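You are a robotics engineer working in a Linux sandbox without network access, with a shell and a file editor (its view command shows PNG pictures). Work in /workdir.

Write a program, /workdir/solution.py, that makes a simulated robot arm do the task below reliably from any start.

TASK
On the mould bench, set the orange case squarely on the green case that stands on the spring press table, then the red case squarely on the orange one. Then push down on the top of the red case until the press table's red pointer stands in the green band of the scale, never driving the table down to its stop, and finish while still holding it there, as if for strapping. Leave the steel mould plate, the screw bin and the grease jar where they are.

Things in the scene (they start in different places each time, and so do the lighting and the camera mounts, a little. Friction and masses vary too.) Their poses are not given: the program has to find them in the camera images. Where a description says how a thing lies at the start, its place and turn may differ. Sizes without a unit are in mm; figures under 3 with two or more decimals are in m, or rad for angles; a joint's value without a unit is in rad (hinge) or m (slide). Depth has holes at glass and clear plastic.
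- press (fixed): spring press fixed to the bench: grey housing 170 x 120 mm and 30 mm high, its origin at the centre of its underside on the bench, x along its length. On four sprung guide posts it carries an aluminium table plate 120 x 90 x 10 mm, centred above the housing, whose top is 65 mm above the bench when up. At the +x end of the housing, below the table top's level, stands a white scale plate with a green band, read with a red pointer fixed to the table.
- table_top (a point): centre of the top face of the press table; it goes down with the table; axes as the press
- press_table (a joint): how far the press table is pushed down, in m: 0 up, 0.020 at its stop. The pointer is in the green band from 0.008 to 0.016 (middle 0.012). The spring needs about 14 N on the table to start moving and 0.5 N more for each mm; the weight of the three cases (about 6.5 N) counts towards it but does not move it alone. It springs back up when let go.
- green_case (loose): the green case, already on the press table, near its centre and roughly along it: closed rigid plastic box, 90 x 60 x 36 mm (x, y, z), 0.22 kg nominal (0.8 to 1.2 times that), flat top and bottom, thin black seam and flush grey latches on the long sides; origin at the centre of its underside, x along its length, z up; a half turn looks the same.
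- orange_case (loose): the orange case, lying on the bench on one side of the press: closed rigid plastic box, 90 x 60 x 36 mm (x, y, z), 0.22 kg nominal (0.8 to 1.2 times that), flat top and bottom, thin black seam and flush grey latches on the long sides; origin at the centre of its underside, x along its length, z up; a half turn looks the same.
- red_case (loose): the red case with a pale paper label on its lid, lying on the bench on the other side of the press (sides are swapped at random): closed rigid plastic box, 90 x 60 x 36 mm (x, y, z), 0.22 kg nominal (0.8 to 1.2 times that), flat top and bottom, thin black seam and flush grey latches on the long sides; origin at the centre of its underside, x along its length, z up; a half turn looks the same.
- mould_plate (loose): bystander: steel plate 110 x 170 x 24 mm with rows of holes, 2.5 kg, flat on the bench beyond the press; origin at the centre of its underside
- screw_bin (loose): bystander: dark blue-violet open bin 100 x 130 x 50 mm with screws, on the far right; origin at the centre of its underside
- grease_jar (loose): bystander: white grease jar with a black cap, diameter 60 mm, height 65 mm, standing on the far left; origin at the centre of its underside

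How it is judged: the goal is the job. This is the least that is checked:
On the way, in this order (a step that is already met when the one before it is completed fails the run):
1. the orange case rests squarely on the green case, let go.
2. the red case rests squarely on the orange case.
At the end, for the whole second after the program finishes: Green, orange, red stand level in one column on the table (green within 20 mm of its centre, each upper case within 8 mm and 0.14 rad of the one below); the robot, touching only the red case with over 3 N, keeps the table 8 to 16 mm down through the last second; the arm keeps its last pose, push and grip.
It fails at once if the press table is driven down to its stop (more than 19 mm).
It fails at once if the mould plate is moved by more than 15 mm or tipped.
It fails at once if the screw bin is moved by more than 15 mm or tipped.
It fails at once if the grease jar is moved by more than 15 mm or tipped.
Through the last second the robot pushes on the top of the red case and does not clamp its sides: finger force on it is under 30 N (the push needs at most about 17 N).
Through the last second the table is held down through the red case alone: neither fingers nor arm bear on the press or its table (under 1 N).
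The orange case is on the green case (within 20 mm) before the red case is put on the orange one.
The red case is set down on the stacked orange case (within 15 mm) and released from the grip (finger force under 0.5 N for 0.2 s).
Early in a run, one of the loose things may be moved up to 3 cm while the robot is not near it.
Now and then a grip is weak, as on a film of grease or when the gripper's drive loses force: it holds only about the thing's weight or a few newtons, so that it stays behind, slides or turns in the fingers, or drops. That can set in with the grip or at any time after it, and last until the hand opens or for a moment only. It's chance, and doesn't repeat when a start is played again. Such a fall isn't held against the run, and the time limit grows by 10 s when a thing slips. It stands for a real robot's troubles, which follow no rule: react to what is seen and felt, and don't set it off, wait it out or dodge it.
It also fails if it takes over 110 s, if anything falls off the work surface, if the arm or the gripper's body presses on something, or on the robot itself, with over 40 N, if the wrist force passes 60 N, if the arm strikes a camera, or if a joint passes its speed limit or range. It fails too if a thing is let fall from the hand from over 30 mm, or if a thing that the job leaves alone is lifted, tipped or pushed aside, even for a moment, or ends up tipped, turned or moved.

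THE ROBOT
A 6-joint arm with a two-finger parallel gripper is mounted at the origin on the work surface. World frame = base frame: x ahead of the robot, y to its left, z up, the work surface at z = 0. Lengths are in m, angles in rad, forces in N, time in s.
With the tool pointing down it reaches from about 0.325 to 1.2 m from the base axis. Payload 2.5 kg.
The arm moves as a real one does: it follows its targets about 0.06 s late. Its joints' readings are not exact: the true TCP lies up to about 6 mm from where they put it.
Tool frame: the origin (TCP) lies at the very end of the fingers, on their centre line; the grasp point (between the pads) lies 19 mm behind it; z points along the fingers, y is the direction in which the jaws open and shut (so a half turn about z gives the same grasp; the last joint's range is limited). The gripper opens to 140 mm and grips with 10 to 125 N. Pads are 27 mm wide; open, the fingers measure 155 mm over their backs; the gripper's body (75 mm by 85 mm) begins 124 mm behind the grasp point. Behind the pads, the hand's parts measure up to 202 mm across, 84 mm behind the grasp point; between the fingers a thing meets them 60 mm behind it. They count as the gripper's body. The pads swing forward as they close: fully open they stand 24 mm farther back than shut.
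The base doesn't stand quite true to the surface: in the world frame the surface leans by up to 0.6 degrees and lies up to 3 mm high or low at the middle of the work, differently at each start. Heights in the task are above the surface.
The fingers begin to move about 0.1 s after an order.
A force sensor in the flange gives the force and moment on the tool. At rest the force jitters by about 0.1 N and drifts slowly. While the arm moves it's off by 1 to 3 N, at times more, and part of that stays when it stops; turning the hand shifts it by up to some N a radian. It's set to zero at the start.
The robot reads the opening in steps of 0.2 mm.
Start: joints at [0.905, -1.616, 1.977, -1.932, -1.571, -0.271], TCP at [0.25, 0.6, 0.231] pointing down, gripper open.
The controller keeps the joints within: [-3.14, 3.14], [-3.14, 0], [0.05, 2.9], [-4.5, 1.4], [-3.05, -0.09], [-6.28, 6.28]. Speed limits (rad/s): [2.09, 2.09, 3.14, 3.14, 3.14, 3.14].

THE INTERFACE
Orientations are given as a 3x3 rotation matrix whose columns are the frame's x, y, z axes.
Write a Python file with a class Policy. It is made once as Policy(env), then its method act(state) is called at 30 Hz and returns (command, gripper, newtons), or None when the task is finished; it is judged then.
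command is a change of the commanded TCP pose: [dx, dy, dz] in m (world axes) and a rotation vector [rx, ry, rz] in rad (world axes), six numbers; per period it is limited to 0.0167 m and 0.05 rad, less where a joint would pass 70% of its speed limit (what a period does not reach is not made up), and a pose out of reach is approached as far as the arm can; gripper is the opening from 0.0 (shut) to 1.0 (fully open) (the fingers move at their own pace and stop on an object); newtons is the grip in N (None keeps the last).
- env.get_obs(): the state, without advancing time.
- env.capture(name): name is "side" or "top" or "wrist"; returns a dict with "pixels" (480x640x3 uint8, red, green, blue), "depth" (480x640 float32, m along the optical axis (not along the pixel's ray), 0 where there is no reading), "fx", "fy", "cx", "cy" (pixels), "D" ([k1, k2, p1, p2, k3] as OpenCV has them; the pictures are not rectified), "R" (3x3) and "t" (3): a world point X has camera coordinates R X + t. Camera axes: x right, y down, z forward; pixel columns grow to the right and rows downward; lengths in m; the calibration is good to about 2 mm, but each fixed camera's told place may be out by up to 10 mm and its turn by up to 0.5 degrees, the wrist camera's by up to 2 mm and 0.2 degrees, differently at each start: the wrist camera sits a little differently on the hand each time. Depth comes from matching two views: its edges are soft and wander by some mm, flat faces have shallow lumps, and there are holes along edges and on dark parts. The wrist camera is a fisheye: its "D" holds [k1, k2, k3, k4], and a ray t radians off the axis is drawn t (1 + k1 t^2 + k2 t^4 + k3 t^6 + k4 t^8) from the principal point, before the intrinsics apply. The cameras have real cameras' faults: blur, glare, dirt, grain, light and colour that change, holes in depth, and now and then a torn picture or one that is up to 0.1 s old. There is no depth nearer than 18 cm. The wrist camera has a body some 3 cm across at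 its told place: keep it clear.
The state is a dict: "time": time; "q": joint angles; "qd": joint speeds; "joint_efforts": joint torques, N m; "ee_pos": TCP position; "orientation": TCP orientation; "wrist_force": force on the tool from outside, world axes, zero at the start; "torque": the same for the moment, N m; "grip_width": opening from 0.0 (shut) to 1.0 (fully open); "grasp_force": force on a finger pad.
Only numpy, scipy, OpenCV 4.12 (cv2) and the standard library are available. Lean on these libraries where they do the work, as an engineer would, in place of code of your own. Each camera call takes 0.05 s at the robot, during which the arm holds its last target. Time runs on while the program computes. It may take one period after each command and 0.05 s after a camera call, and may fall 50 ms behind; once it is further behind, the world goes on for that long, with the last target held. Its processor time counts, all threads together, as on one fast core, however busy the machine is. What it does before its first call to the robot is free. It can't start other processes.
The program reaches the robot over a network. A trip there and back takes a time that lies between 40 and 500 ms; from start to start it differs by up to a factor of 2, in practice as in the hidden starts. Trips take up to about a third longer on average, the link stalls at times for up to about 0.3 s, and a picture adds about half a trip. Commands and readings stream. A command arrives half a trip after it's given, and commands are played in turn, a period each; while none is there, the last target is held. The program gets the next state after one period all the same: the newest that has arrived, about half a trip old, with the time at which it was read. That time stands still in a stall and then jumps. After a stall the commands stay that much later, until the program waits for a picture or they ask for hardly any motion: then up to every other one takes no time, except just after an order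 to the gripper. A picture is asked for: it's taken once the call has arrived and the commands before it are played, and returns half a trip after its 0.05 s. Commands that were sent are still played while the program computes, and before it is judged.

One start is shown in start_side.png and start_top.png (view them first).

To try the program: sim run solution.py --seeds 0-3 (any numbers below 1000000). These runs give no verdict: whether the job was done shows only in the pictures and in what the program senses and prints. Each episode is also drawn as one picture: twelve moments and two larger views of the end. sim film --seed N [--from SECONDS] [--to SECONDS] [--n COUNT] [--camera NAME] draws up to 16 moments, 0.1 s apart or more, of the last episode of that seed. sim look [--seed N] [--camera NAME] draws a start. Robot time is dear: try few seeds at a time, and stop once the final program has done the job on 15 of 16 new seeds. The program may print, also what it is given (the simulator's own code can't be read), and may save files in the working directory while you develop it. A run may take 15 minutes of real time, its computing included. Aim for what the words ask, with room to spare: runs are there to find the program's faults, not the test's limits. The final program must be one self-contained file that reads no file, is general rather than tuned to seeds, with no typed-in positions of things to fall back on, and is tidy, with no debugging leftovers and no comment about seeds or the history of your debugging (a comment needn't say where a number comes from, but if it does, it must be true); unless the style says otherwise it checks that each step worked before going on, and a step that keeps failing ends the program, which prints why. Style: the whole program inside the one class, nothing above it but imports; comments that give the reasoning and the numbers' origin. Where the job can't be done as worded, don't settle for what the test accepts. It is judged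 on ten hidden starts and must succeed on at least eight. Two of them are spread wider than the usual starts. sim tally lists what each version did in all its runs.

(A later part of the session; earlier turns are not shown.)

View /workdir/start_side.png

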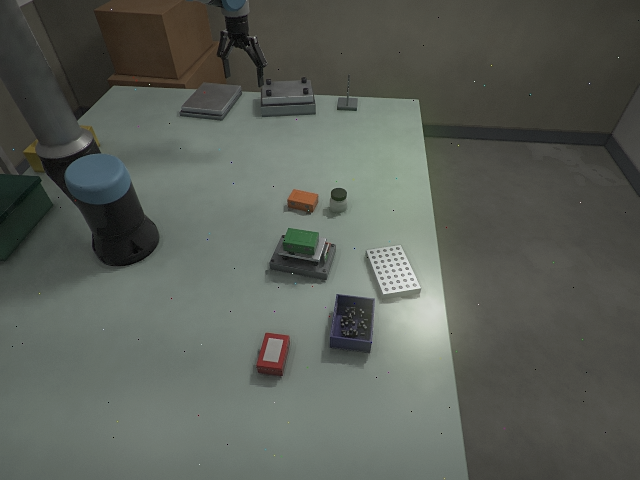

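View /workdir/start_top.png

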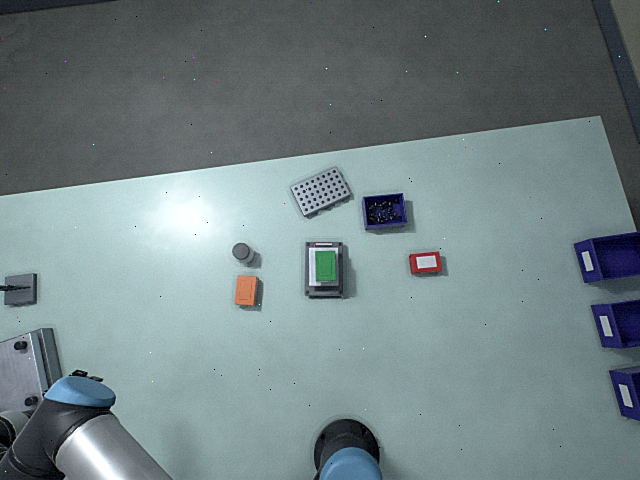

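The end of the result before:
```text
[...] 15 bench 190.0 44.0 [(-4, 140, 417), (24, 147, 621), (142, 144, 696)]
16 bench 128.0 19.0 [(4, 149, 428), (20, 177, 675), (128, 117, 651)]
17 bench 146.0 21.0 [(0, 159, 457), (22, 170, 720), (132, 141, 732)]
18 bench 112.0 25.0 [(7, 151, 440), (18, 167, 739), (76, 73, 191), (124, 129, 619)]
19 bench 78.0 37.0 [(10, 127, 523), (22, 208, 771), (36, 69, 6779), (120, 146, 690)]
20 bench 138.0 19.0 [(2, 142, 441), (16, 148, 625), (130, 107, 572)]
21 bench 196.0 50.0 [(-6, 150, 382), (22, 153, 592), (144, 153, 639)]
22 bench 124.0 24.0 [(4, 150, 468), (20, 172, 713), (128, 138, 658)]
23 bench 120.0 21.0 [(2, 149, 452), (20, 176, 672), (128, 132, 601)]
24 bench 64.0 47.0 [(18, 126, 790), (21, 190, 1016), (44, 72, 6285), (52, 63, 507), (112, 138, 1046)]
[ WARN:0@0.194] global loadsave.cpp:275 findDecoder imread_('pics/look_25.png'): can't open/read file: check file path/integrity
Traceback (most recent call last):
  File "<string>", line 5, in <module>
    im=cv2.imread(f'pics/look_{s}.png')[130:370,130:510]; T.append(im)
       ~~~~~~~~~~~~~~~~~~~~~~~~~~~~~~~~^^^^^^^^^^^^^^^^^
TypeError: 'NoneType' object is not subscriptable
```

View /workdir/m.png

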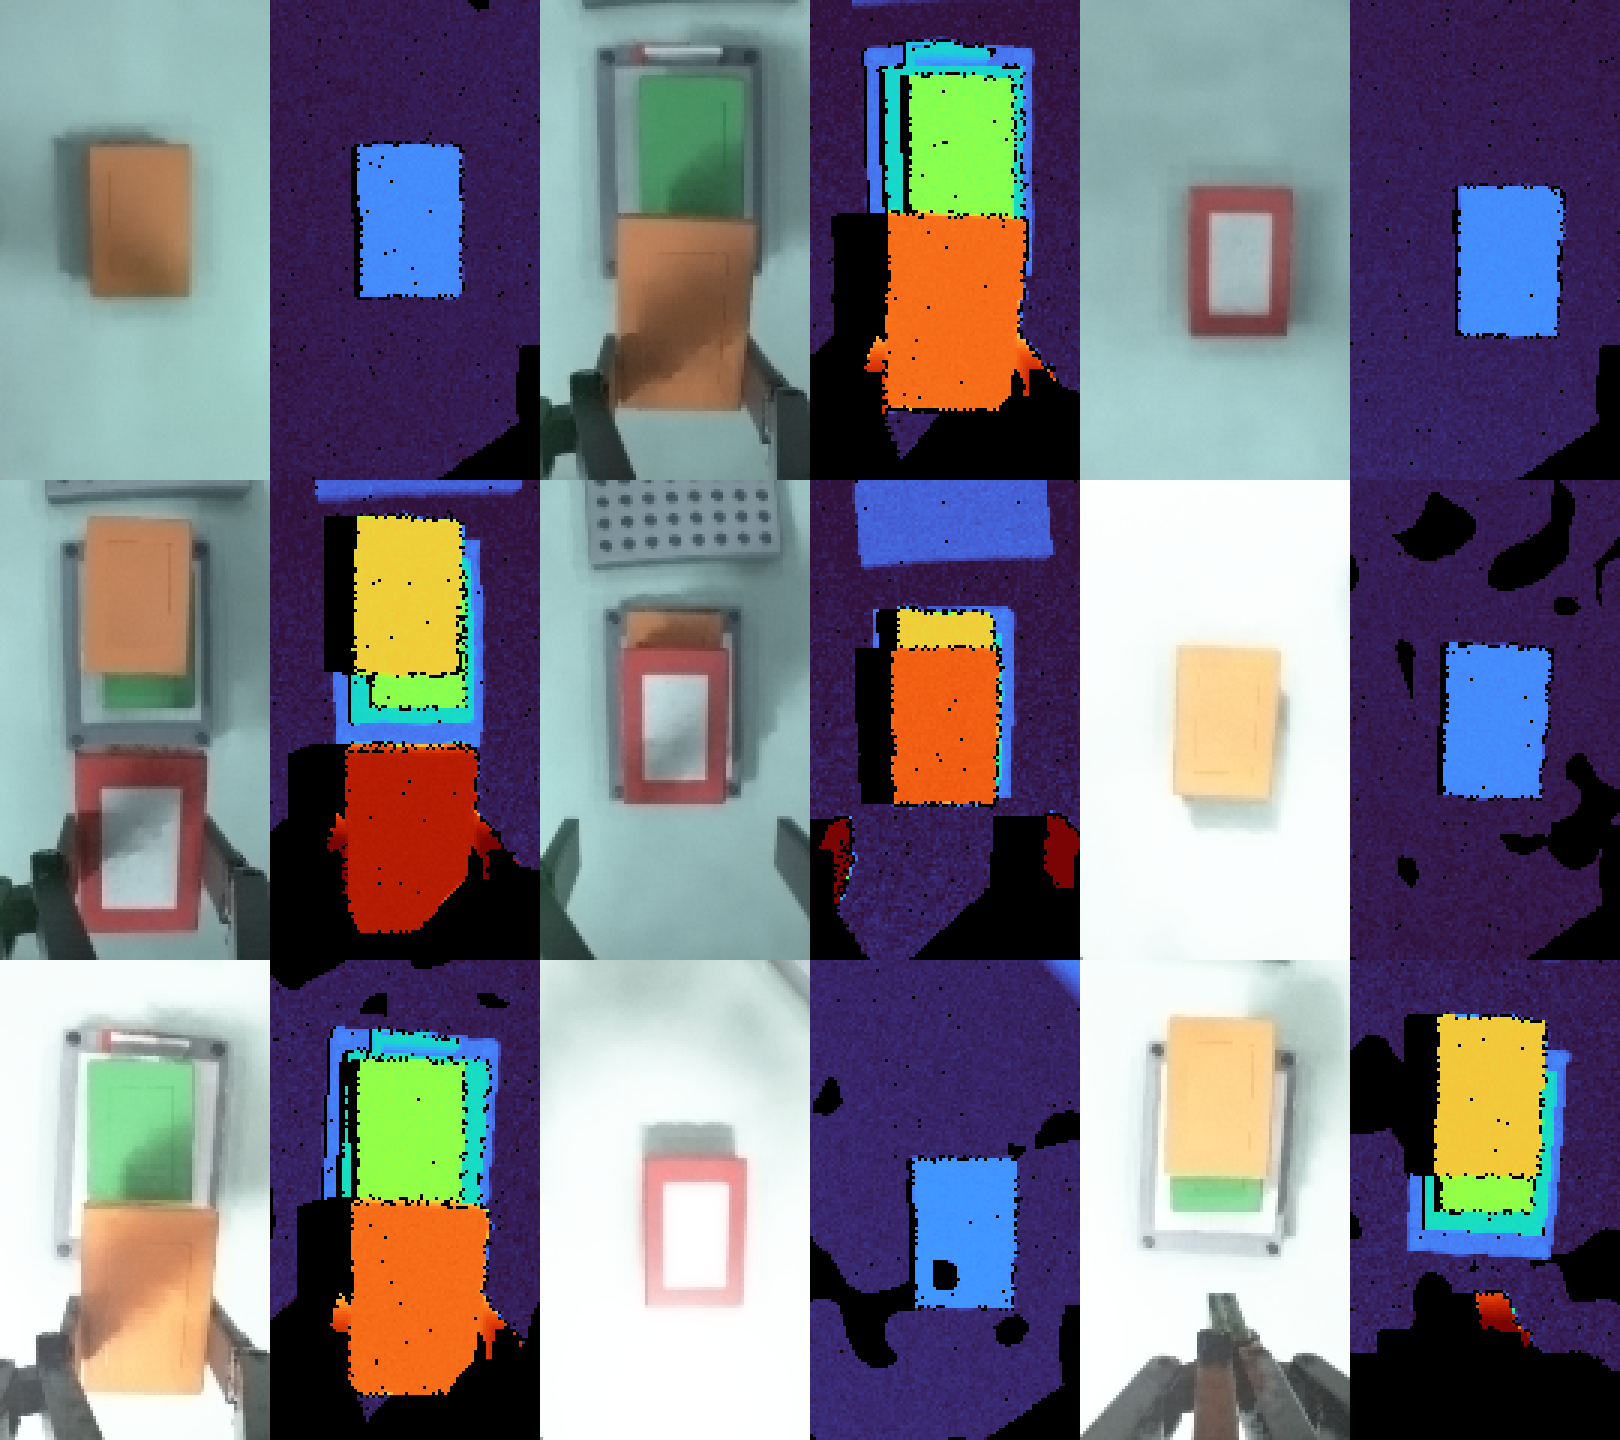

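```bash
cd /workdir; python3 -c "
import cv2,numpy as np
T=[]
for s in range(5,25):
    im=cv2.imread(f'pics/look_{s}.png')[130:370,130:510]; T.append(im)
    b=np.median(im[100:].reshape(-1,3),0); w=np.clip(im/b*140*np.array([1,1.08,1]),0,255).astype('f4')/255
    h=cv2.cvtColor(cv2.GaussianBlur(w,(3,3),0),cv2.COLOR_BGR2HSV); H=(h[...,0]+60)%360-60;S=h[...,1]
    m=((S>.25)&(H<170)&(h[...,2]>.2)).astype('u1'); m=cv2.morphologyEx(m,cv2.MORPH_OPEN,np.ones((2,2)))
    k,l,st,_=cv2.connectedComponentsWithStats(m)
    print(s,b,sorted([(int(np.median(H[l==j])),round(float(np.median(S[l==j])),2),int(st[j,4])) for j in range(1,k) if st[j,4]>100]))
cv2.imwrite('m.png',np.vstack([np.hstack(T[j:j+4]) for j in range(0,20,4)]))
"
```

View /workdir/m.png

```text
5 [184. 191. 176.] [(1, 0.59, 417), (19, 0.68, 651), (129, 0.51, 620)]
6 [255. 255. 255.] [(17, 0.3, 232), (38, 0.47, 609), (129, 0.35, 550)]
7 [183. 192. 178.] [(2, 0.58, 426), (21, 0.67, 670), (128, 0.53, 635)]
8 [162. 171. 158.] [(2, 0.62, 446), (20, 0.48, 599), (128, 0.47, 611)]
9 [172. 183. 168.] [(2, 0.56, 403), (19, 0.66, 669), (125, 0.48, 657)]
10 [163. 175. 159.] [(4, 0.44, 406), (17, 0.71, 706), (126, 0.48, 612)]
11 [178. 192. 178.] [(4, 0.56, 410), (19, 0.73, 683), (127, 0.5, 617)]
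12 [174. 182. 168.] [(2, 0.61, 451), (17, 0.53, 684), (128, 0.54, 670)]
13 [255. 255. 255.] [(4, 0.52, 381), (38, 0.54, 626), (128, 0.55, 649)]
14 [151. 161. 147.] [(5, 0.45, 394), (18, 0.74, 685), (128, 0.52, 623)]
15 [203. 197. 170.] [(0, 0.58, 450), (24, 0.64, 653), (131, 0.53, 652)]
16 [184. 197. 183.] [(3, 0.59, 418), (21, 0.7, 665), (127, 0.46, 638)]
17 [162. 170. 157.] [(1, 0.63, 450), (22, 0.68, 710), (130, 0.55, 715)]
18 [145. 161. 147.] [(5, 0.61, 415), (17, 0.65, 723), (73, 0.28, 133), (125, 0.5, 602)]
19 [121. 142. 136.] [(4, 0.47, 424), (22, 0.8, 725), (126, 0.59, 650)]
20 [166. 175. 163.] [(3, 0.57, 434), (17, 0.59, 617), (128, 0.42, 569)]
21 [210. 200. 170.] [(0, 0.6, 434), (21, 0.68, 634), (132, 0.56, 616)]
22 [159. 175. 159.] [(3, 0.61, 444), (18, 0.67, 707), (127, 0.54, 632)]
23 [116. 125. 116.] [(2, 0.59, 438), (19, 0.69, 665), (127, 0.52, 593)]
24 [139. 170. 169.] [(4, 0.68, 464), (21, 0.75, 729), (122, 0.53, 683)]
```

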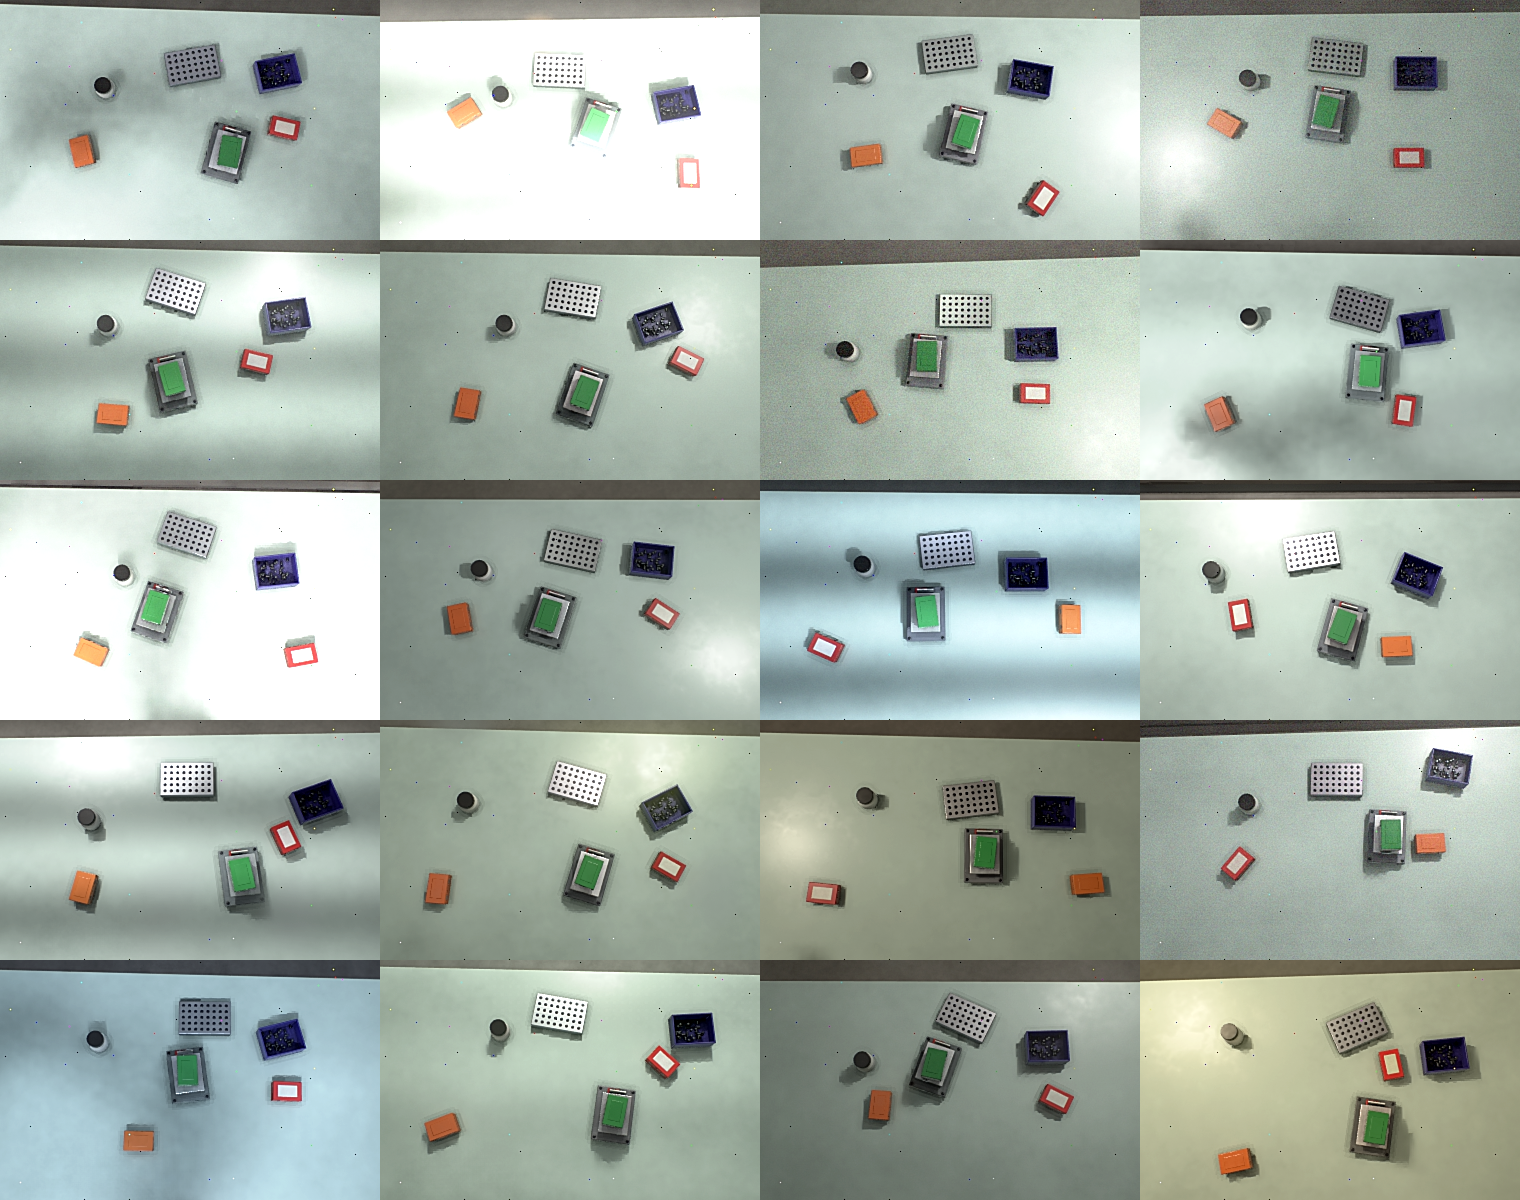

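```bash
cd /workdir; cat > solution.py <<'E'
import itertools
from types import SimpleNamespace

import cv2
import numpy as np
from scipy.optimize import least_squares
from scipy.spatial.transform import Rotation


class Policy:
    """Stacks the orange and the red case on the green one, then holds the press down.

    Colour only says roughly where each case is. Every pose that the hand acts on is
    fitted to the wrist camera's depth, which outlines a lid even when glare bleaches
    it. The held case and the one it goes on are measured in one picture, so the errors
    of the camera mount and of the joint readings largely cancel.

    Poses are 4x4 matrices. A case's pose is that of its lid: origin at the centre, x
    along the length and z down, like the tool's. The job is one generator that yields
    a command each period; a step that keeps failing raises RuntimeError with the reason.
    """

    # From the task.
    RATE = 30
    LENGTH, WIDTH, HEIGHT = 0.090, 0.060, 0.036
    FULL_OPENING = 0.140
    BAND_MIDDLE = 0.012
    COLUMN = ("green", "orange", "red")

    # Hue ranges in degrees. After white balance the cases measure about 3, 20 and 128.
    HUES = {"red": (-25, 11), "orange": (11, 50), "green": (100, 160)}
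    BENCH_TINT = (1.0, 1.08, 1.0)   # the bench's measured colour in neutral light

    GRIP = 40.0         # N; ample for a case of under 3 N
    LIGHT_GRIP = 10.0   # N; the gripper's least, at which a case yields to a push
    TOUCH = 4.0         # N; over the sensor's 3 N error, under the 7.5 N that move the table
    HEADROOM = 0.040    # fingertips over the highest lid while travelling
    HOVER = 0.012       # a carried case's underside over the lid it goes on
    NEAREST = 0.335     # from the base axis: the arm's least reach and 10 mm
    TRIES = 6           # grips per case

    def __init__(self, env):
        self.env = env
        self.state = None
        self.target = None      # the commanded tool pose: the sum of the commands sent
        self.opening = self.FULL_OPENING
        self.newtons = self.GRIP
        self.lids = {}          # the last known pose of each case
        self.rays = {}
        self.steps = self.job()

    def act(self, state):
        self.state = state
        try:
            return next(self.steps), self.opening / self.FULL_OPENING, self.newtons
        except StopIteration:
            return None
        except RuntimeError as reason:
            self.say(f"giving up: {reason}")
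            return None

    def say(self, text):
        print(f"{self.state['time']:5.1f} s  {text}")

    # ------------------------------------------------------------------ the job

    def job(self):
        self.target = self.home = self.pose(self.state["ee_pos"], self.state["orientation"])
        # With the camera's place on the hand known, each wrist picture gives the tool
        # pose that belongs to it, however late the joint readings arrive.
        picture = self.env.capture("wrist")
        self.camera_to_tool = self.pose(picture["t"], picture["R"]) @ self.target
        yield from self.survey(self.COLUMN, ("top", "side"))

        level, tries = 1, dict.fromkeys(self.COLUMN, 0)
        placed = False
        while level < len(self.COLUMN):
            lower, upper = self.COLUMN[level - 1:level + 1]
            view = yield from self.locate(upper)
            if placed and self.is_square(upper, lower):
                level, placed = level + 1, False
                continue
            tries[upper] += 1
            if tries[upper] > self.TRIES:
                raise RuntimeError(f"{self.TRIES} tries did not get {upper} squarely on {lower}")
            placed = yield from self.transfer(upper, lower, view)
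            if not placed and lower == "orange":
                # A falling red case may have knocked the one below out of place.
                yield from self.locate("orange")
                if not self.is_square("orange", "green", slack=1.4):
                    level = 1
        yield from self.press()

    def is_square(self, upper, lower, slack=1.0):
        """Allows about half of the task's 8 mm and 0.14 rad; the rest is for measuring error."""
        error = np.linalg.inv(self.seat(lower, self.lids[upper])) @ self.lids[upper]
        off, turn = np.hypot(*error[:2, 3]), self.angle(error)
        square = off < 0.004 * slack and turn < 0.07 * slack and abs(error[2, 3]) < 0.005
        self.say(f"{upper} is {'square' if square else 'not square'} on {lower}: "
                 f"{off * 1000:.1f} mm, {turn:.3f} rad")
        return square

    def seat(self, lower, lid):
        """Where a lid comes to be when its case stands on `lower`, by the lesser turn."""
        seats = [self.lids[lower] @ self.pose((0, 0, -self.HEIGHT), turn=t) for t in (0, np.pi)]
        return max(seats, key=lambda seat: seat[:3, 0] @ lid[:3, 0])

    def locate(self, name):
        """Measures a case's lid from above and returns the picture it was found in."""
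        for attempt in range(4):
            if attempt:
                yield from self.survey([name], ("wrist", "top", "side"))
            # Standing 50 mm back puts the camera nearly over the case and keeps the
            # fingers out of the way. Later tries stand elsewhere, to move glare off it.
            back = 0.050 + 0.015 * attempt
            spot = self.easier_turn(self.upright(self.lids[name])) @ self.pose((-back, 0, 0))
            self.opening = self.FULL_OPENING
            yield from self.travel(spot, self.cruise_height())
            for _ in range(2):
                view = yield from self.look()
                lid = self.find_lid(view, self.lids[name])
                if lid is not None:
                    self.lids[name] = self.levelled(lid)
                    return view
        raise RuntimeError(f"the {name} case shows no lid: it is hidden or lies on its side")

    def survey(self, names, cameras):
        """Finds cases roughly, by colour; the arm goes out of sight if that fails."""
        missing = list(names)
        for _ in range(3):
            for camera in cameras:
                view = self.capture(camera)
                for name in list(missing):
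                    lid = self.find_colour(view, name)
                    if lid is not None:
                        self.lids[name] = lid
                        missing.remove(name)
                if not missing:
                    return
            yield from self.travel(self.home, self.home[2, 3])
        raise RuntimeError(f"no camera sees the {' or the '.join(missing)} case")

    # ------------------------------------------------------------------ moving a case

    def transfer(self, upper, lower, view):
        """One try at putting `upper` on `lower`. True if it was set down and let go there."""
        grasp = yield from self.pick(upper, view)
        if grasp is None:
            return False
        held = yield from self.carry(upper, lower, grasp)
        if held is not None and (yield from self.set_down(upper, lower, held)):
            return True
        if self.holding():
            yield from self.put_back(grasp)
        if not self.holding():
            self.say(f"the {upper} case is out of the hand; looking for it")
        # The case may now lie anywhere, even on the column: clear a full one.
        clear = self.lids["green"][2, 3] + 2 * self.HEIGHT + self.HEADROOM
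        yield from self.move(self.at_height(self.target, max(clear, self.target[2, 3])))
        return False

    def pick(self, name, view):
        """Grips a case and returns the tool pose it did so at, or None with the hand open."""
        hold, span, opening = self.plan_grasp(name, view)
        above = hold @ self.pose((0, 0, -0.055))    # fingertips 25 mm or more over the lid
        self.opening = opening
        yield from self.travel(self.lids[name] @ above, self.cruise_height())
        yield from self.move(self.lids[name] @ above)

        # The link is too slow for the force sensor to save a finger that lands on the
        # lid, so look once more from close by. This also shows if the case was moved.
        planned = self.lids[name]
        lid = self.find_lid((yield from self.look()), planned)
        if lid is not None:
            self.lids[name] = self.levelled(lid)
        moved = np.linalg.inv(planned) @ self.lids[name]
        if np.linalg.norm(moved[:3, 3]) > 0.008 or self.angle(moved) > 0.15:
            self.say(f"the {name} case has moved")
            return None

        grasp = self.lids[name] @ hold
        yield from self.move(grasp, speed=0.10)
        yield from self.close_hand()
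        width, force = self.width(), self.state["grasp_force"]
        if abs(width - span) < 0.005 and self.grip_is_firm():
            return grasp
        self.say(f"poor grip on {name} ({width * 1000:.0f} mm, {force:.0f} N); letting go")
        yield from self.release(opening)
        return None

    def plan_grasp(self, name, view):
        """The grasp with room for the hand: (tool pose in the lid's frame, span, opening)."""
        lid = self.lids[name]
        points = view.points[view.points[..., 2] < view.tool[2, 3] - 0.010]   # not the fingers
        points = self.into(lid, points)
        own = np.all(np.abs(points[:, :2]) < (self.LENGTH / 2 + 0.005, self.WIDTH / 2 + 0.005), 1)
        points = points[~own & (np.linalg.norm(points, axis=1) < 0.22) & (points[:, 2] < 0.034)]

        options = []
        for across, shift, depth, spare in itertools.product(
                (False, True), (0, -0.010, 0.010), (0.030, 0.020), (0.030, 0.018)):
            span = self.LENGTH if across else self.WIDTH
            hold = self.pose((0, 0, depth), turn=across * np.pi / 2) @ self.pose((shift, 0, 0))
            room = self.clearance(self.into(hold, points), span + spare)
            # Room counts up to 12 mm. Beyond that a central, deep grip is best, as a
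            # weak one then has no moment to resist and the longest way to slide.
            cost = 0.002 * across + 0.5 * abs(shift) + 0.5 * (0.030 - depth) + 0.3 * (0.030 - spare)
            options.append((min(room, 0.012) - cost, room, hold, span, span + spare))
        _, room, hold, span, opening = max(options, key=lambda option: option[0])
        if room < 0:
            raise RuntimeError(f"no room for the fingers around the {name} case")
        self.say(f"gripping {name} over {span * 1000:.0f} mm, {room * 1000:.0f} mm of room")
        return np.linalg.inv(lid) @ self.easier_turn(lid @ hold), span, opening

    @staticmethod
    def clearance(points, opening):
        """The gap between the hand and points given in the tool frame.

        The outline encloses the stated sizes: fingers 15 mm more than the opening, links
        202 mm across, body 85 mm thick from 143 mm behind the TCP. It only widens
        towards the wrist, so it also covers the way in.
        """
        x, y, behind = np.abs(points[:, 0]), np.abs(points[:, 1]), -points[:, 2]
        half_width = np.interp(behind, (0.030, 0.045, 0.085),
                               (opening / 2 + 0.008, opening / 2 + 0.030, 0.101))
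        half_thickness = np.interp(behind, (0.030, 0.045, 0.130, 0.140), (0.014, 0.020, 0.020, 0.043))
        gaps = np.maximum(y - half_width, x - half_thickness)[behind > 0.003]
        # The five nearest points are left out as stray depth.
        return np.sort(gaps)[5] if len(gaps) > 5 else 1.0

    def carry(self, upper, lower, grasp):
        """Brings the case over `lower`. Returns its pose in the hand, or None on trouble."""
        held = np.linalg.inv(grasp) @ self.lids[upper]
        # Straight above, the held case would hide the lower one. So stop where both
        # show: 80 mm back, which is the camera's offset, and 130 mm aside, which is
        # beyond the press housing, so that a case that slips lands on the flat bench.
        base = self.easier_turn(self.upright(self.lids[lower]), outward=True)
        side = np.copysign(0.130, self.into(base, grasp[:3, 3])[1])
        height = base[2, 3] + self.HEIGHT + held[2, 3] + self.HOVER + 0.008
        for back in (0.080, 0.095, 0.065):
            yield from self.travel(base @ self.pose((-back, side, 0)), height, self.lost)
            view = yield from self.look()
            if self.lost():
                return None
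            case = self.find_lid(view, view.tool @ held)
            lid = self.find_lid(view, self.lids[lower])
            if case is not None and lid is not None:
                break
        else:
            self.say(f"cannot see the {upper if case is None else lower} case where it should be")
            return None

        self.lids[lower] = self.levelled(lid)
        if lower == "orange" and not self.is_square("orange", "green", slack=1.4):
            return None
        seen = self.levelled(np.linalg.inv(view.tool) @ case)
        if self.has_slipped(held, seen) or not self.grip_is_firm():
            self.say(f"the grip on {upper} is failing")
            return None
        goal = self.easier_turn(self.seat(lower, case) @ np.linalg.inv(seen))
        yield from self.move(self.raised(goal, self.HOVER), speed=0.25)
        return seen

    def has_slipped(self, before, after):
        """Small slips are made up for; 15 mm is half of what the pads cover."""
        slip = np.linalg.inv(before) @ after
        return np.linalg.norm(slip[:3, 3]) > 0.015 or self.angle(slip) > 0.3

    def set_down(self, upper, lower, held):
        """Lowers the case by the gap that is seen, and lets go once it is borne."""
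        free_force = None
        for _ in range(5):
            view = yield from self.look()
            if self.lost():
                return False
            force = self.state["wrist_force"][2]
            free_force = force if free_force is None else free_force
            borne = force - free_force > self.TOUCH
            case = self.find_lid(view, view.tool @ held)
            if case is not None:
                seen = self.levelled(np.linalg.inv(view.tool) @ case)
                goal = self.seat(lower, case) @ np.linalg.inv(seen)
                # In a weak grip the case slides rather than pushes: then only the gap tells.
                borne = borne or view.tool[2, 3] - goal[2, 3] < 0.001
            if borne:
                self.lids[upper] = self.seat(lower, view.tool @ held)
                yield from self.release(self.width() + 0.025)
                return True
            if case is None:
                continue
            if self.has_slipped(held, seen):
                self.say(f"the {upper} case has slipped in the fingers")
                return False
            yield from self.move(self.at_height(goal, self.target[2, 3]))
            # 1.5 mm past the seen gap makes sure of contact; the sprung table gives way.
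            yield from self.move(self.raised(goal, -0.0015), speed=0.03)
        self.say(f"the {upper} case finds no support")
        return False

    def put_back(self, grasp):
        """Returns a badly held case to where it lay, rather than let it fall."""
        # A case that has slid or turned hangs up to 40 mm lower than it did.
        yield from self.travel(grasp, max(self.target[2, 3], grasp[2, 3]) + 0.040, self.lost)
        yield from self.move(self.raised(grasp, 0.045), stop=self.lost)
        if self.lost():
            return
        self.newtons = self.LIGHT_GRIP
        yield from self.settle()
        free_force = self.state["wrist_force"][2]
        yield from self.move(grasp, speed=0.03, stop=lambda: (
            self.lost() or self.state["wrist_force"][2] - free_force > 2 * self.TOUCH))
        yield from self.settle()
        if self.holding():
            yield from self.release(self.width() + 0.020)

    # ------------------------------------------------------------------ the press

    def press(self):
        """Pushes the middle of the red lid down by the middle of the green band.

        The travel is counted from where the lid is felt, then checked against how far
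        the camera sees it sink. The spring's force is only a plausibility check.
        """
        lid = self.easier_turn(self.upright(self.lids["red"]))
        top = lid[2, 3]
        self.opening, self.newtons = 0.016, self.LIGHT_GRIP   # both tips well inside the lid
        yield from self.travel(lid, self.cruise_height())
        for _ in range(3):
            yield from self.move(self.at_height(lid, top + 0.007), speed=0.10)
            level_before = self.lid_level((yield from self.look()), lid)
            free_force = self.state["wrist_force"][2]
            trace = []

            def overloaded():
                trace.append((self.state["ee_pos"][2], self.state["wrist_force"][2] - free_force))
                return trace[-1][1] > 22.0      # the push needs at most about 17 N

            # The lid's height is known to about 3 mm, so 6 mm below it is sure to touch
            # and far from the stop, however late the force readings come.
            yield from self.move(self.at_height(lid, top - 0.006), speed=0.015, stop=overloaded)
            yield from self.settle(overloaded)
            heights, forces = np.array(trace).T
            if overloaded() or forces[-1] < self.TOUCH or forces.min() >= self.TOUCH:
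                self.say(f"the push meets {forces[-1]:.1f} N, which is not the spring")
                continue
            # Contact lies between the last free reading and the next. A stall of the
            # link can leave these far apart; then the camera's height decides.
            last_free = np.flatnonzero(forces < self.TOUCH)[-1]
            contact = np.clip(top, *sorted(heights[last_free:last_free + 2]))
            sag = heights[-1] - self.target[2, 3]       # the arm yields a little to the load
            yield from self.move(self.at_height(lid, contact - self.BAND_MIDDLE - sag),
                                 speed=0.015, stop=overloaded)
            yield from self.settle()

            seen = level_before - self.lid_level((yield from self.look()), lid)
            felt = contact - self.state["ee_pos"][2]
            force = self.state["wrist_force"][2] - free_force
            self.say(f"table down {felt * 1000:.1f} mm by touch, {seen * 1000:.1f} mm by sight, "
                     f"with {force:.1f} N")
            travels = np.array([felt, seen])
            if np.nanmax(np.abs(travels - self.BAND_MIDDLE)) < 0.0025 and 8.0 < force < 22.0:
                self.say("done: holding the table in the green band")
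                return
        yield from self.move(self.at_height(lid, top + self.HEADROOM))
        raise RuntimeError("three pushes did not bring the table into the green band")

    def lid_level(self, view, lid):
        """The height of the strip of lid ahead of the fingers; NaN if it gives no depth."""
        x, y, z = np.moveaxis(self.into(lid, view.points), -1, 0)
        strip = (np.abs(x - 0.030) < 0.010) & (np.abs(y) < 0.025) & (np.abs(z - 0.008) < 0.016)
        return np.median(view.points[strip, 2]) if strip.sum() > 30 else np.nan

    # ------------------------------------------------------------------ seeing

    def look(self):
        """A wrist picture at rest. It also waits for all commands to have been played."""
        yield from self.pause(0.25)     # the arm lags 0.06 s and a picture can be 0.1 s old
        view = self.capture("wrist")
        # What the controller clips is not made up. Load deflects the arm by about 1 mm,
        # so a larger difference means that the sum of the commands is no longer true.
        drift = np.linalg.inv(self.target) @ view.tool
        if np.linalg.norm(drift[:3, 3]) > 0.003 or self.angle(drift) > 0.01:
            self.target = view.tool
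        return view

    def capture(self, camera):
        """A picture with the world point of each pixel (NaN where there is no depth)."""
        picture = self.env.capture(camera)
        self.state = self.env.get_obs()
        if camera not in self.rays:
            pixels = np.dstack(np.meshgrid(np.arange(640.0), np.arange(480.0))).reshape(-1, 1, 2)
            matrix = np.array([[picture["fx"], 0, picture["cx"]],
                               [0, picture["fy"], picture["cy"]], [0, 0, 1]])
            undistort = cv2.fisheye.undistortPoints if camera == "wrist" else cv2.undistortPoints
            flat = undistort(pixels, matrix, np.asarray(picture["D"], float)).reshape(480, 640, 2)
            self.rays[camera] = np.dstack([flat, np.ones((480, 640))])
        depth = cv2.medianBlur(picture["depth"], 3)     # closes one-pixel holes, keeps edges
        depth[depth <= 0] = np.nan
        to_world = np.linalg.inv(self.pose(picture["t"], picture["R"]))
        rays, eye = self.rays[camera] @ to_world[:3, :3].T, to_world[:3, 3]
        return SimpleNamespace(pixels=picture["pixels"], rays=rays, eye=eye, focal=picture["fx"],
                               points=eye + rays * depth[..., None],
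                               tool=to_world @ self.camera_to_tool if camera == "wrist" else None)

    def find_colour(self, view, name):
        """A rough lid pose from the largest case-sized patch of a colour, or None."""
        x, y, z = np.moveaxis(view.points, -1, 0)
        in_reach = (x > 0.15) & (np.hypot(x, y) > 0.25) & (np.hypot(x, y) < 1.0)
        bench = in_reach & (np.abs(z) < 0.020)
        if bench.sum() < 1000:
            return None
        # The bench is the reference for white, unless it is overexposed, and for height.
        white = np.median(view.pixels[bench], axis=0)
        gains = np.array(self.BENCH_TINT) / white if white.max() < 250 else np.full(3, 1 / 255)
        balanced = (cv2.blur(view.pixels, (3, 3)) * gains).astype(np.float32)
        hue, saturation, value = cv2.split(cv2.cvtColor(balanced, cv2.COLOR_RGB2HSV))
        z = z - np.median(z[bench])
        raised = in_reach & (z > 0.012) & (z < 0.20)
        low, high = self.HUES[name]
        mask = ((hue - low) % 360 < high - low) & (saturation > 0.2) & (value > 0.15)
        mask = (mask & (raised | np.isnan(z))).astype(np.uint8)
        count, labels, stats, _ = cv2.connectedComponentsWithStats(mask)

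        best, best_area = None, 0.0012      # m^2; the red rim around the label is 0.003
        for label in 1 + np.flatnonzero(stats[1:, cv2.CC_STAT_AREA] > 60):
            patch = labels == label
            if (patch & raised).sum() < 30:
                continue
            top = np.percentile(z[patch & raised], 75)
            rays = view.rays[patch]
            flat = (view.eye + rays * (top - view.eye[2]) / rays[:, 2:])[:, :2]
            centre, (long, short), turn = self.bounding_box(flat)
            area = len(flat) * ((view.eye[2] - top) / np.median(rays[:, 2]) / view.focal) ** 2
            if area > best_area and 0.04 < long < 0.16 and short > 0.025:
                best, best_area = self.pointing_down((*centre, top), turn), area
        return best

    def find_lid(self, view, guess):
        """The 90 x 60 mm flat face nearest to a guessed lid pose, or None."""
        centre = guess[:3, 3]
        offset = view.points - centre
        # A guess can be 60 mm out: a case moved by 30 mm, and a fixed camera's error.
        near = (np.hypot(offset[..., 0], offset[..., 1]) < 0.125) & (np.abs(offset[..., 2]) < 0.06)
        left, top, width, height = cv2.boundingRect(near.astype(np.uint8))
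        if min(width, height) < 10:
            return None
        crop = np.s_[top:top + height, left:left + width]
        points, distance = view.points[crop], np.linalg.norm(offset[crop], axis=-1)

        untried = (distance < 0.045) & (points[..., 2] > 0.018)     # not the bench
        for _ in range(8):
            inner = cv2.erode(untried.astype(np.uint8), np.ones((5, 5)), borderValue=0) > 0
            if not inner.any():
                break
            row, column = np.unravel_index(np.argmin(np.where(inner, distance, 1)), inner.shape)
            seed = np.zeros_like(inner)
            seed[row - 2:row + 3, column - 2:column + 3] = True
            face, plane = self.grow_face(points, seed)
            untried &= ~(face | seed)
            lid = self.fit_outline(points, face, plane) if face.sum() > 300 else None
            if lid is None:
                continue
            error = lid[:3, 3] - centre
            # 28 mm in height keeps the next case of the column, 36 mm off, from being taken.
            if np.hypot(*error[:2]) < 0.060 and abs(error[2]) < 0.028:
                return lid if lid[:3, 0] @ guess[:3, 0] > 0 else lid @ self.pose(turn=np.pi)
        return None

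    def grow_face(self, points, seed):
        """The connected flat face around some seed pixels, and a frame in its plane."""
        face = seed
        for _ in range(5):
            origin = points[face].mean(axis=0)
            axes = np.linalg.eigh(np.cov(points[face].T))[1][:, ::-1]
            normal = -axes[:, 2] * np.copysign(1, axes[2, 2])
            plane = self.pose(origin, np.c_[axes[:, 0], np.cross(normal, axes[:, 0]), normal])
            # 3 mm is three times the depth noise.
            flat = (np.abs((points - origin) @ normal) < 0.003).astype(np.uint8)
            flat = cv2.morphologyEx(flat, cv2.MORPH_OPEN, np.ones((3, 3)))
            labels = cv2.connectedComponents(flat, connectivity=4)[1]
            touched = labels[face & (flat > 0)]
            if not len(touched):
                break
            face = labels == np.bincount(touched).argmax()
        return face, plane

    def fit_outline(self, points, face, plane):
        """Fits the lid's rectangle to a face's rim; None if the face is not a lid."""
        rim = max(cv2.findContours(face.astype(np.uint8), cv2.RETR_EXTERNAL,
                                   cv2.CHAIN_APPROX_NONE)[0], key=len)[:, 0]
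        rim = self.into(plane, points[rim[:, 1], rim[:, 0]])[:, :2]
        centre, (long, short), turn = self.bounding_box(rim)
        # The pads of a gripping hand add up to 15 mm to the face.
        if plane[2, 2] > -0.7 or not (0.080 < long < 0.115 and 0.050 < short < 0.085):
            return None
        half = np.array([self.LENGTH, self.WIDTH]) / 2 - 0.001   # rim pixels lie just inside

        def beyond(fit):
            cos, sin = np.cos(fit[2]), np.sin(fit[2])
            return np.abs((rim - fit[:2]) @ [[cos, -sin], [sin, cos]]) - half

        # A robust loss, since holes and fingers distort parts of the rim.
        fit = least_squares(lambda fit: beyond(fit).max(axis=1), (*centre, turn),
                            loss="cauchy", f_scale=0.0015, x_scale=(0.001, 0.001, 0.03))
        if np.mean(np.abs(fit.fun) < 0.003) < 0.65:
            return None
        return plane @ self.pose((*fit.x[:2], 0), turn=fit.x[2])

    @staticmethod
    def bounding_box(flat):
        """Centre, (long, short) sides and direction of the long side of 2D points."""
        centre, (a, b), degrees = cv2.minAreaRect(flat.astype(np.float32))
        return centre, (max(a, b), min(a, b)), np.radians(degrees + 90 * (b > a))

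    # ------------------------------------------------------------------ the hand

    def width(self):
        return self.state["grip_width"] * self.FULL_OPENING

    def holding(self):
        """Fingers that are told to shut stay apart only if something is between them."""
        return self.opening == 0 and self.width() > 0.020

    def lost(self):
        return not self.holding()

    def grip_is_firm(self):
        return self.state["grasp_force"] > self.GRIP / 2

    def close_hand(self):
        """Shuts the fingers and waits until they have moved and stood still for 0.15 s."""
        start = self.opening
        self.opening, self.newtons = 0.0, self.GRIP
        width, since = start, self.state["time"]
        for _ in range(3 * self.RATE):
            yield np.zeros(6)
            if abs(self.width() - width) > 0.0005:
                width, since = self.width(), self.state["time"]
            elif width < start - 0.003 and self.state["time"] - since > 0.15:
                return

    def release(self, opening):
        """Opens the fingers and, once they are seen open, backs out of the grasp."""
        self.opening = min(opening, self.FULL_OPENING)
        for _ in range(3 * self.RATE):
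            yield np.zeros(6)
            if self.width() > self.opening - 0.003:
                yield from self.move(self.target @ self.pose((0, 0, -0.030 - self.HEADROOM)))
                return
        raise RuntimeError("the fingers do not open")

    # ------------------------------------------------------------------ the arm

    def cruise_height(self):
        return max(lid[2, 3] for lid in self.lids.values()) + self.HEADROOM

    def travel(self, goal, height, stop=None):
        """Goes to a height over a goal, rising first so that it is never lower on the way."""
        if self.target[2, 3] < height:
            yield from self.move(self.at_height(self.target, height), stop=stop)
        goal = self.at_height(goal, height)
        goal[:2, 3] *= max(1.0, self.NEAREST / np.hypot(*goal[:2, 3]))
        yield from self.move(goal, stop=stop)

    def move(self, goal, speed=0.35, stop=None):
        """A smooth move, which ends early if stop() turns true.

        The path is straight in cylinder coordinates, so it never cuts in towards the
        base. 0.35 m/s and 1.1 rad/s keep the joints under the controller's clipping.
        """
        start = self.target
        ends = np.array([(np.hypot(x, y), np.arctan2(y, x), z) for x, y, z in (start[:3, 3], goal[:3, 3])])
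        turn = Rotation.from_matrix(goal[:3, :3] @ start[:3, :3].T).as_rotvec()
        distance = np.linalg.norm((ends[1] - ends[0]) * (1, ends[:, 0].max(), 1))
        # A cosine profile peaks at pi / 2 times its mean speed. 1.2 m/s^2 adds little
        # to the load on the grip.
        seconds = max(np.pi / 2 * max(distance / speed, np.linalg.norm(turn) / 1.1),
                      np.pi * np.sqrt(distance / (2 * 1.2)),
                      np.pi * np.sqrt(np.linalg.norm(turn) / (2 * 5.0)))
        periods = int(seconds * self.RATE) + 1
        shares = (1 - np.cos(np.linspace(0, np.pi, periods + 1))) / 2
        for before, share in zip(shares, shares[1:]):
            if stop is not None and stop():
                return
            radius, bearing, z = ends[0] + share * (ends[1] - ends[0])
            position = np.array([radius * np.cos(bearing), radius * np.sin(bearing), z])
            step = position - self.target[:3, 3]
            self.target = self.pose(position, Rotation.from_rotvec(share * turn).as_matrix() @ start[:3, :3])
            yield np.r_[step, (share - before) * turn]

    def pause(self, seconds):
        for _ in range(round(seconds * self.RATE)):
            yield np.zeros(6)

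    def settle(self, watch=None):
        """Waits, 2 s at most, until the readings show the arm at rest at its target."""
        for _ in range(2 * self.RATE):
            yield np.zeros(6)
            if watch is not None:
                watch()
            if (np.linalg.norm(self.state["ee_pos"] - self.target[:3, 3]) < 0.002
                    and np.abs(self.state["qd"]).max() < 0.005):
                return

    # ------------------------------------------------------------------ poses

    @staticmethod
    def pose(position=(0, 0, 0), rotation=None, turn=0.0):
        """A pose from a position and either a rotation matrix or a turn about z."""
        matrix = np.eye(4)
        matrix[:3, :3] = Rotation.from_euler("z", turn).as_matrix() if rotation is None else rotation
        matrix[:3, 3] = position
        return matrix

    def pointing_down(self, position, turn):
        return self.pose(position, turn=turn) @ np.diag([1.0, -1.0, -1.0, 1.0])

    def upright(self, pose):
        return self.pointing_down(pose[:3, 3], np.arctan2(pose[1, 0], pose[0, 0]))

    def levelled(self, pose):
        """Takes a tilt of under 3 degrees from the parent frame's z axis as measuring error."""
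        if abs(pose[2, 2]) < np.cos(np.radians(3)):
            return pose
        level = self.pose(pose[:3, 3], turn=np.arctan2(pose[1, 0], pose[0, 0]))
        return level if pose[2, 2] > 0 else self.upright(pose)

    def easier_turn(self, pose, outward=False):
        """Of a tool pose and its half turn, the one that needs less turning.

        Facing ahead counts too, so that the last joint cannot wind up; `outward` asks
        for that alone, which puts the camera on the side away from the base.
        """
        def effort(option):
            heading = abs(np.arctan2(option[1, 0], option[0, 0]))
            return heading if outward else heading + self.angle(np.linalg.inv(self.target) @ option)
        return min((pose, pose @ self.pose(turn=np.pi)), key=effort)

    def at_height(self, pose, z):
        return self.pose((*pose[:2, 3], z), pose[:3, :3])

    def raised(self, pose, by):
        return self.at_height(pose, pose[2, 3] + by)

    @staticmethod
    def into(frame, points):
        return (points - frame[:3, 3]) @ frame[:3, :3]

    @staticmethod
    def angle(pose):
        return Rotation.from_matrix(pose[:3, :3]).magnitude()
E
cat > off.py <<'E'
import pickle,glob,numpy as np,time
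from solution import Policy
np.set_printoptions(precision=1,suppress=True,linewidth=170)
class Env:
    def capture(s,n): return s.c
    def get_obs(s): return s.st
def d(T): return 'None' if T is None else f"{T[:3,3]*1e3} yaw {np.degrees(np.arctan2(T[1,0],T[0,0]))%180:.1f} tilt {np.degrees(np.arccos(abs(T[2,2]))):.1f}"
for f in sorted(glob.glob('data/p_*')):
    log,pics=pickle.load(open(f,'rb')); e=Env(); P=Policy(e); P.camera_to_tool=None
    for tag,n,c,st,p,R in pics:
        e.c,e.st=c,st; P.target=P.pose(p,R)
        if n=='wrist' and P.camera_to_tool is None: P.camera_to_tool=P.pose(c['t'],c['R'])@P.target
        t=time.time(); v=P.capture(n)
        if tag in('start','o_view','o_after2','r_look','push'):
            for k in P.COLUMN: print('   col',tag,n,k,d(P.find_colour(v,k)))
        if n!='wrist': continue
        top=.101 if tag[0]=='o' else .137; kind=tag[2:]
        if kind in('look','look2'): g=P.at_height(P.target@P.pose((.04*(kind=='look'),0,0)),.036)
        elif kind in('grip','lift','view','over'): g=P.raised(P.target,.028)
        elif kind in('after','after2'): g=P.at_height(P.target@P.pose((.05*(kind=='after2'),0,0)),top+.036)
        else: continue
        t=time.time(); L=P.find_lid(v,g)
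        print(tag,d(L),'| tool',d(np.linalg.inv(v.tool)@L) if L is not None else '',round(time.time()-t,3))
        if kind=='look': P.lids['x']=P.levelled(L); P.state=st; t=time.time(); print(P.plan_grasp('x',v)[1:],time.time()-t)
E
python3 off.py
```

```text
   col start side green [615.8 -70.3  98.6] yaw 15.7 tilt 0.0
   col start side orange [573.9 251.5  34.1] yaw 94.5 tilt 0.0
   col start side red [ 459.7 -385.7   37.5] yaw 38.6 tilt 0.0
   col start top green [599.8 -37.4  99.8] yaw 16.9 tilt 0.0
   col start top orange [558.8 283.6  37.2] yaw 91.7 tilt 0.0
   col start top red [ 443.2 -358.8   34.4] yaw 39.9 tilt 0.0
o_look [559.6 260.3  38.9] yaw 94.3 tilt 0.3 | tool [65.6  2.5 41.1] yaw 178.6 tilt 0.3 0.01
  6.2 s  gripping x over 60 mm, 25 mm of room
(0.06, 0.09) 0.007583141326904297
o_look2 [559.9 260.1  38.7] yaw 94.7 tilt 0.4 | tool [25.8  2.3 31.4] yaw 178.3 tilt 0.4 0.009
o_grip [563.6 258.9  38.6] yaw 91.1 tilt 0.5 | tool [ 27.2  -0.9 -30.2] yaw 1.8 tilt 0.6 0.011
o_lift [562.7 258.7 171. ] yaw 90.9 tilt 0.5 | tool [ 27.4  -0.6 -30.1] yaw 2.0 tilt 0.5 0.009
   col o_view side green [615.7 -69.7  98.5] yaw 16.0 tilt 0.0
   col o_view side orange [554.6 -79.  167.1] yaw 98.6 tilt 0.0
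   col o_view side red [ 459.6 -385.6   36.7] yaw 38.4 tilt 0.0
   col o_view wrist green [615.7 -42.2 101.3] yaw 16.8 tilt 0.0
   col o_view wrist orange [531.5 -60.9 169.2] yaw 14.7 tilt 0.0
   col o_view wrist red [ 455.5 -357.8   38.1] yaw 37.7 tilt 0.0
o_view [532.5 -57.6 171. ] yaw 14.7 tilt 0.5 | tool [ 27.6  -0.6 -30.1] yaw 2.2 tilt 0.5 0.01
o_over [627.8 -28.7 155.8] yaw 14.8 tilt 0.4 | tool [ 27.2  -0.5 -30. ] yaw 2.1 tilt 0.4 0.01
o_after [628.5 -29.1 139.2] yaw 15.7 tilt 0.8 | tool [27.6 -0.1 32. ] yaw 1.2 tilt 0.8 0.011
   col o_after2 wrist green None
   col o_after2 wrist orange [627.8 -30.1 137.3] yaw 16.4 tilt 0.0
   col o_after2 wrist red None
o_after2 [627.5 -29.7 139. ] yaw 16.1 tilt 0.7 | tool [76.5  0.2 32.1] yaw 0.8 tilt 0.7 0.013
   col r_look wrist green None
   col r_look wrist orange None
   col r_look wrist red [ 454.5 -370.3   36.8] yaw 38.9 tilt 0.0
r_look [ 454.  -369.1   39.7] yaw 39.2 tilt 0.7 | tool [41.8 13.9 40.3] yaw 179.7 tilt 0.7 0.011
 25.9 s  gripping x over 60 mm, 14 mm of room
(0.06, 0.09) 0.008315086364746094
r_look2 [ 453.6 -369.2   39.8] yaw 38.5 tilt 0.6 | tool [ 1.4 13.7 30.3] yaw 0.4 tilt 0.6 0.01
r_grip [ 444.8 -357.6   39.7] yaw 39.1 tilt 0.8 | tool [  1.9  -1.3 -31.3] yaw 179.8 tilt 0.8 0.01
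r_lift [ 444.5 -356.9  203.6] yaw 39.0 tilt 0.8 | tool [  2.1  -1.4 -26.6] yaw 179.9 tilt 0.8 0.009
r_view [507.9 -64.2 203.6] yaw 16.7 tilt 0.8 | tool [  2.2  -1.5 -26.7] yaw 0.2 tilt 0.8 0.008
r_over [603.8 -35.3 188.5] yaw 16.5 tilt 0.8 | tool [  2.3  -1.2 -26.6] yaw 0.4 tilt 0.8 0.009
r_after [604.4 -35.5 175.4] yaw 16.8 tilt 0.8 | tool [ 2.7 -0.9 31.7] yaw 0.1 tilt 0.8 0.009
r_after2 [603.3 -35.9 175.3] yaw 17.6 tilt 0.8 | tool [51.6 -0.9 31.8] yaw 179.3 tilt 0.8 0.009
   col push side green [617.2 -84.8  85.4] yaw 4.0 tilt 0.0
   col push side orange [643.5 -68.8 123.3] yaw 44.2 tilt 0.0
   col push side red [611.1 -62.1 158. ] yaw 16.7 tilt 0.0
   col push top green None
   col push top orange None
   col push top red None
   col push wrist green None
   col push wrist orange [659.9 -21.  125.2] yaw 107.0 tilt 0.0
   col push wrist red [613.3 -32.6 161.2] yaw 18.2 tilt 0.0
   col start side green [524.   47.  103.8] yaw 165.2 tilt 0.0
   col start side orange [ 481.5 -326.4   37.2] yaw 86.6 tilt 0.0
   col start side red [510.5 275.9  41.8] yaw 113.6 tilt 0.0
   col start top green [531.9  65.4 103.1] yaw 164.1 tilt 0.0
   col start top orange [ 487.2 -317.3   34.4] yaw 85.8 tilt 0.0
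   col start top red [514.8 297.7  37.3] yaw 117.5 tilt 0.0
o_look [ 493.1 -304.4   38.8] yaw 87.2 tilt 0.6 | tool [53.3  6.  41.2] yaw 2.2 tilt 0.6 0.01
  6.3 s  gripping x over 60 mm, 27 mm of room
(0.06, 0.09) 0.008623838424682617
o_look2 [ 492.9 -304.3   38.8] yaw 87.4 tilt 0.5 | tool [13.4  5.7 31.3] yaw 2.0 tilt 0.6 0.01
o_grip [ 488.4 -303.4   38.9] yaw 87.8 tilt 0.2 | tool [ 14.6   0.9 -30.4] yaw 1.6 tilt 0.3 0.01
o_lift [ 488.1 -303.   171.3] yaw 88.2 tilt 0.3 | tool [ 14.6   1.  -30.4] yaw 1.2 tilt 0.3 0.01
   col o_view side green [523.8  46.  104. ] yaw 166.3 tilt 0.0
   col o_view side orange [466.7  81.9 170.9] yaw 105.9 tilt 0.0
   col o_view side red [509.5 276.4  42.3] yaw 114.4 tilt 0.0
   col o_view wrist green [529.5  65.2 101.1] yaw 164.6 tilt 0.0
   col o_view wrist orange [449.4  86.2 166.9] yaw 163.0 tilt 0.0
   col o_view wrist red None
o_view [451.   88.8 171.3] yaw 162.8 tilt 0.2 | tool [ 14.4   1.  -30.4] yaw 1.2 tilt 0.2 0.009
o_over [547.4  61.2 156.2] yaw 162.7 tilt 0.1 | tool [ 14.7   1.  -30.4] yaw 1.3 tilt 0.1 0.01
o_after [547.4  61.4 141.7] yaw 162.9 tilt 0.5 | tool [14.4  0.9 29.4] yaw 1.1 tilt 0.5 0.01
   col o_after2 wrist green None
   col o_after2 wrist orange [547.2  59.9 137.2] yaw 162.1 tilt 0.0
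   col o_after2 wrist red None
o_after2 [547.   61.3 141.5] yaw 161.7 tilt 0.6 | tool [64.1  1.1 29.6] yaw 2.4 tilt 0.6 0.009
   col r_look wrist green [519.9  53.   75.1] yaw 164.5 tilt 0.0
   col r_look wrist orange None
   col r_look wrist red [506.1 295.8  36.3] yaw 116.4 tilt 0.0
r_look [503.5 299.   42.2] yaw 118.4 tilt 0.7 | tool [34.9 11.3 37.6] yaw 179.2 tilt 0.7 0.01
 24.7 s  gripping x over 60 mm, 48 mm of room
(0.06, 0.09) 0.007726192474365234
r_look2 [503.8 298.7  42.2] yaw 118.6 tilt 0.6 | tool [-4.8 11.3 27.9] yaw 179.0 tilt 0.6 0.01
r_grip [513.8 303.5  42.5] yaw 117.7 tilt 0.6 | tool [ -4.4   0.3 -34.3] yaw 179.9 tilt 0.6 0.012
r_lift None | tool  0.005
r_view None | tool  0.005
r_over None | tool  0.005
r_after None | tool  0.008
r_after2 None | tool  0.012
   col push side green [517.2  41.2 102.5] yaw 140.5 tilt 0.0
   col push side orange [561.4  65.  140.7] yaw 152.6 tilt 0.0
   col push side red [534.5 294.1  39. ] yaw 97.2 tilt 0.0
   col push top green None
   col push top orange None
   col push top red [524.3 300.6  37.9] yaw 116.5 tilt 0.0
   col push wrist green None
   col push wrist orange [554.6  79.6 137.5] yaw 167.2 tilt 0.0
   col push wrist red None
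```

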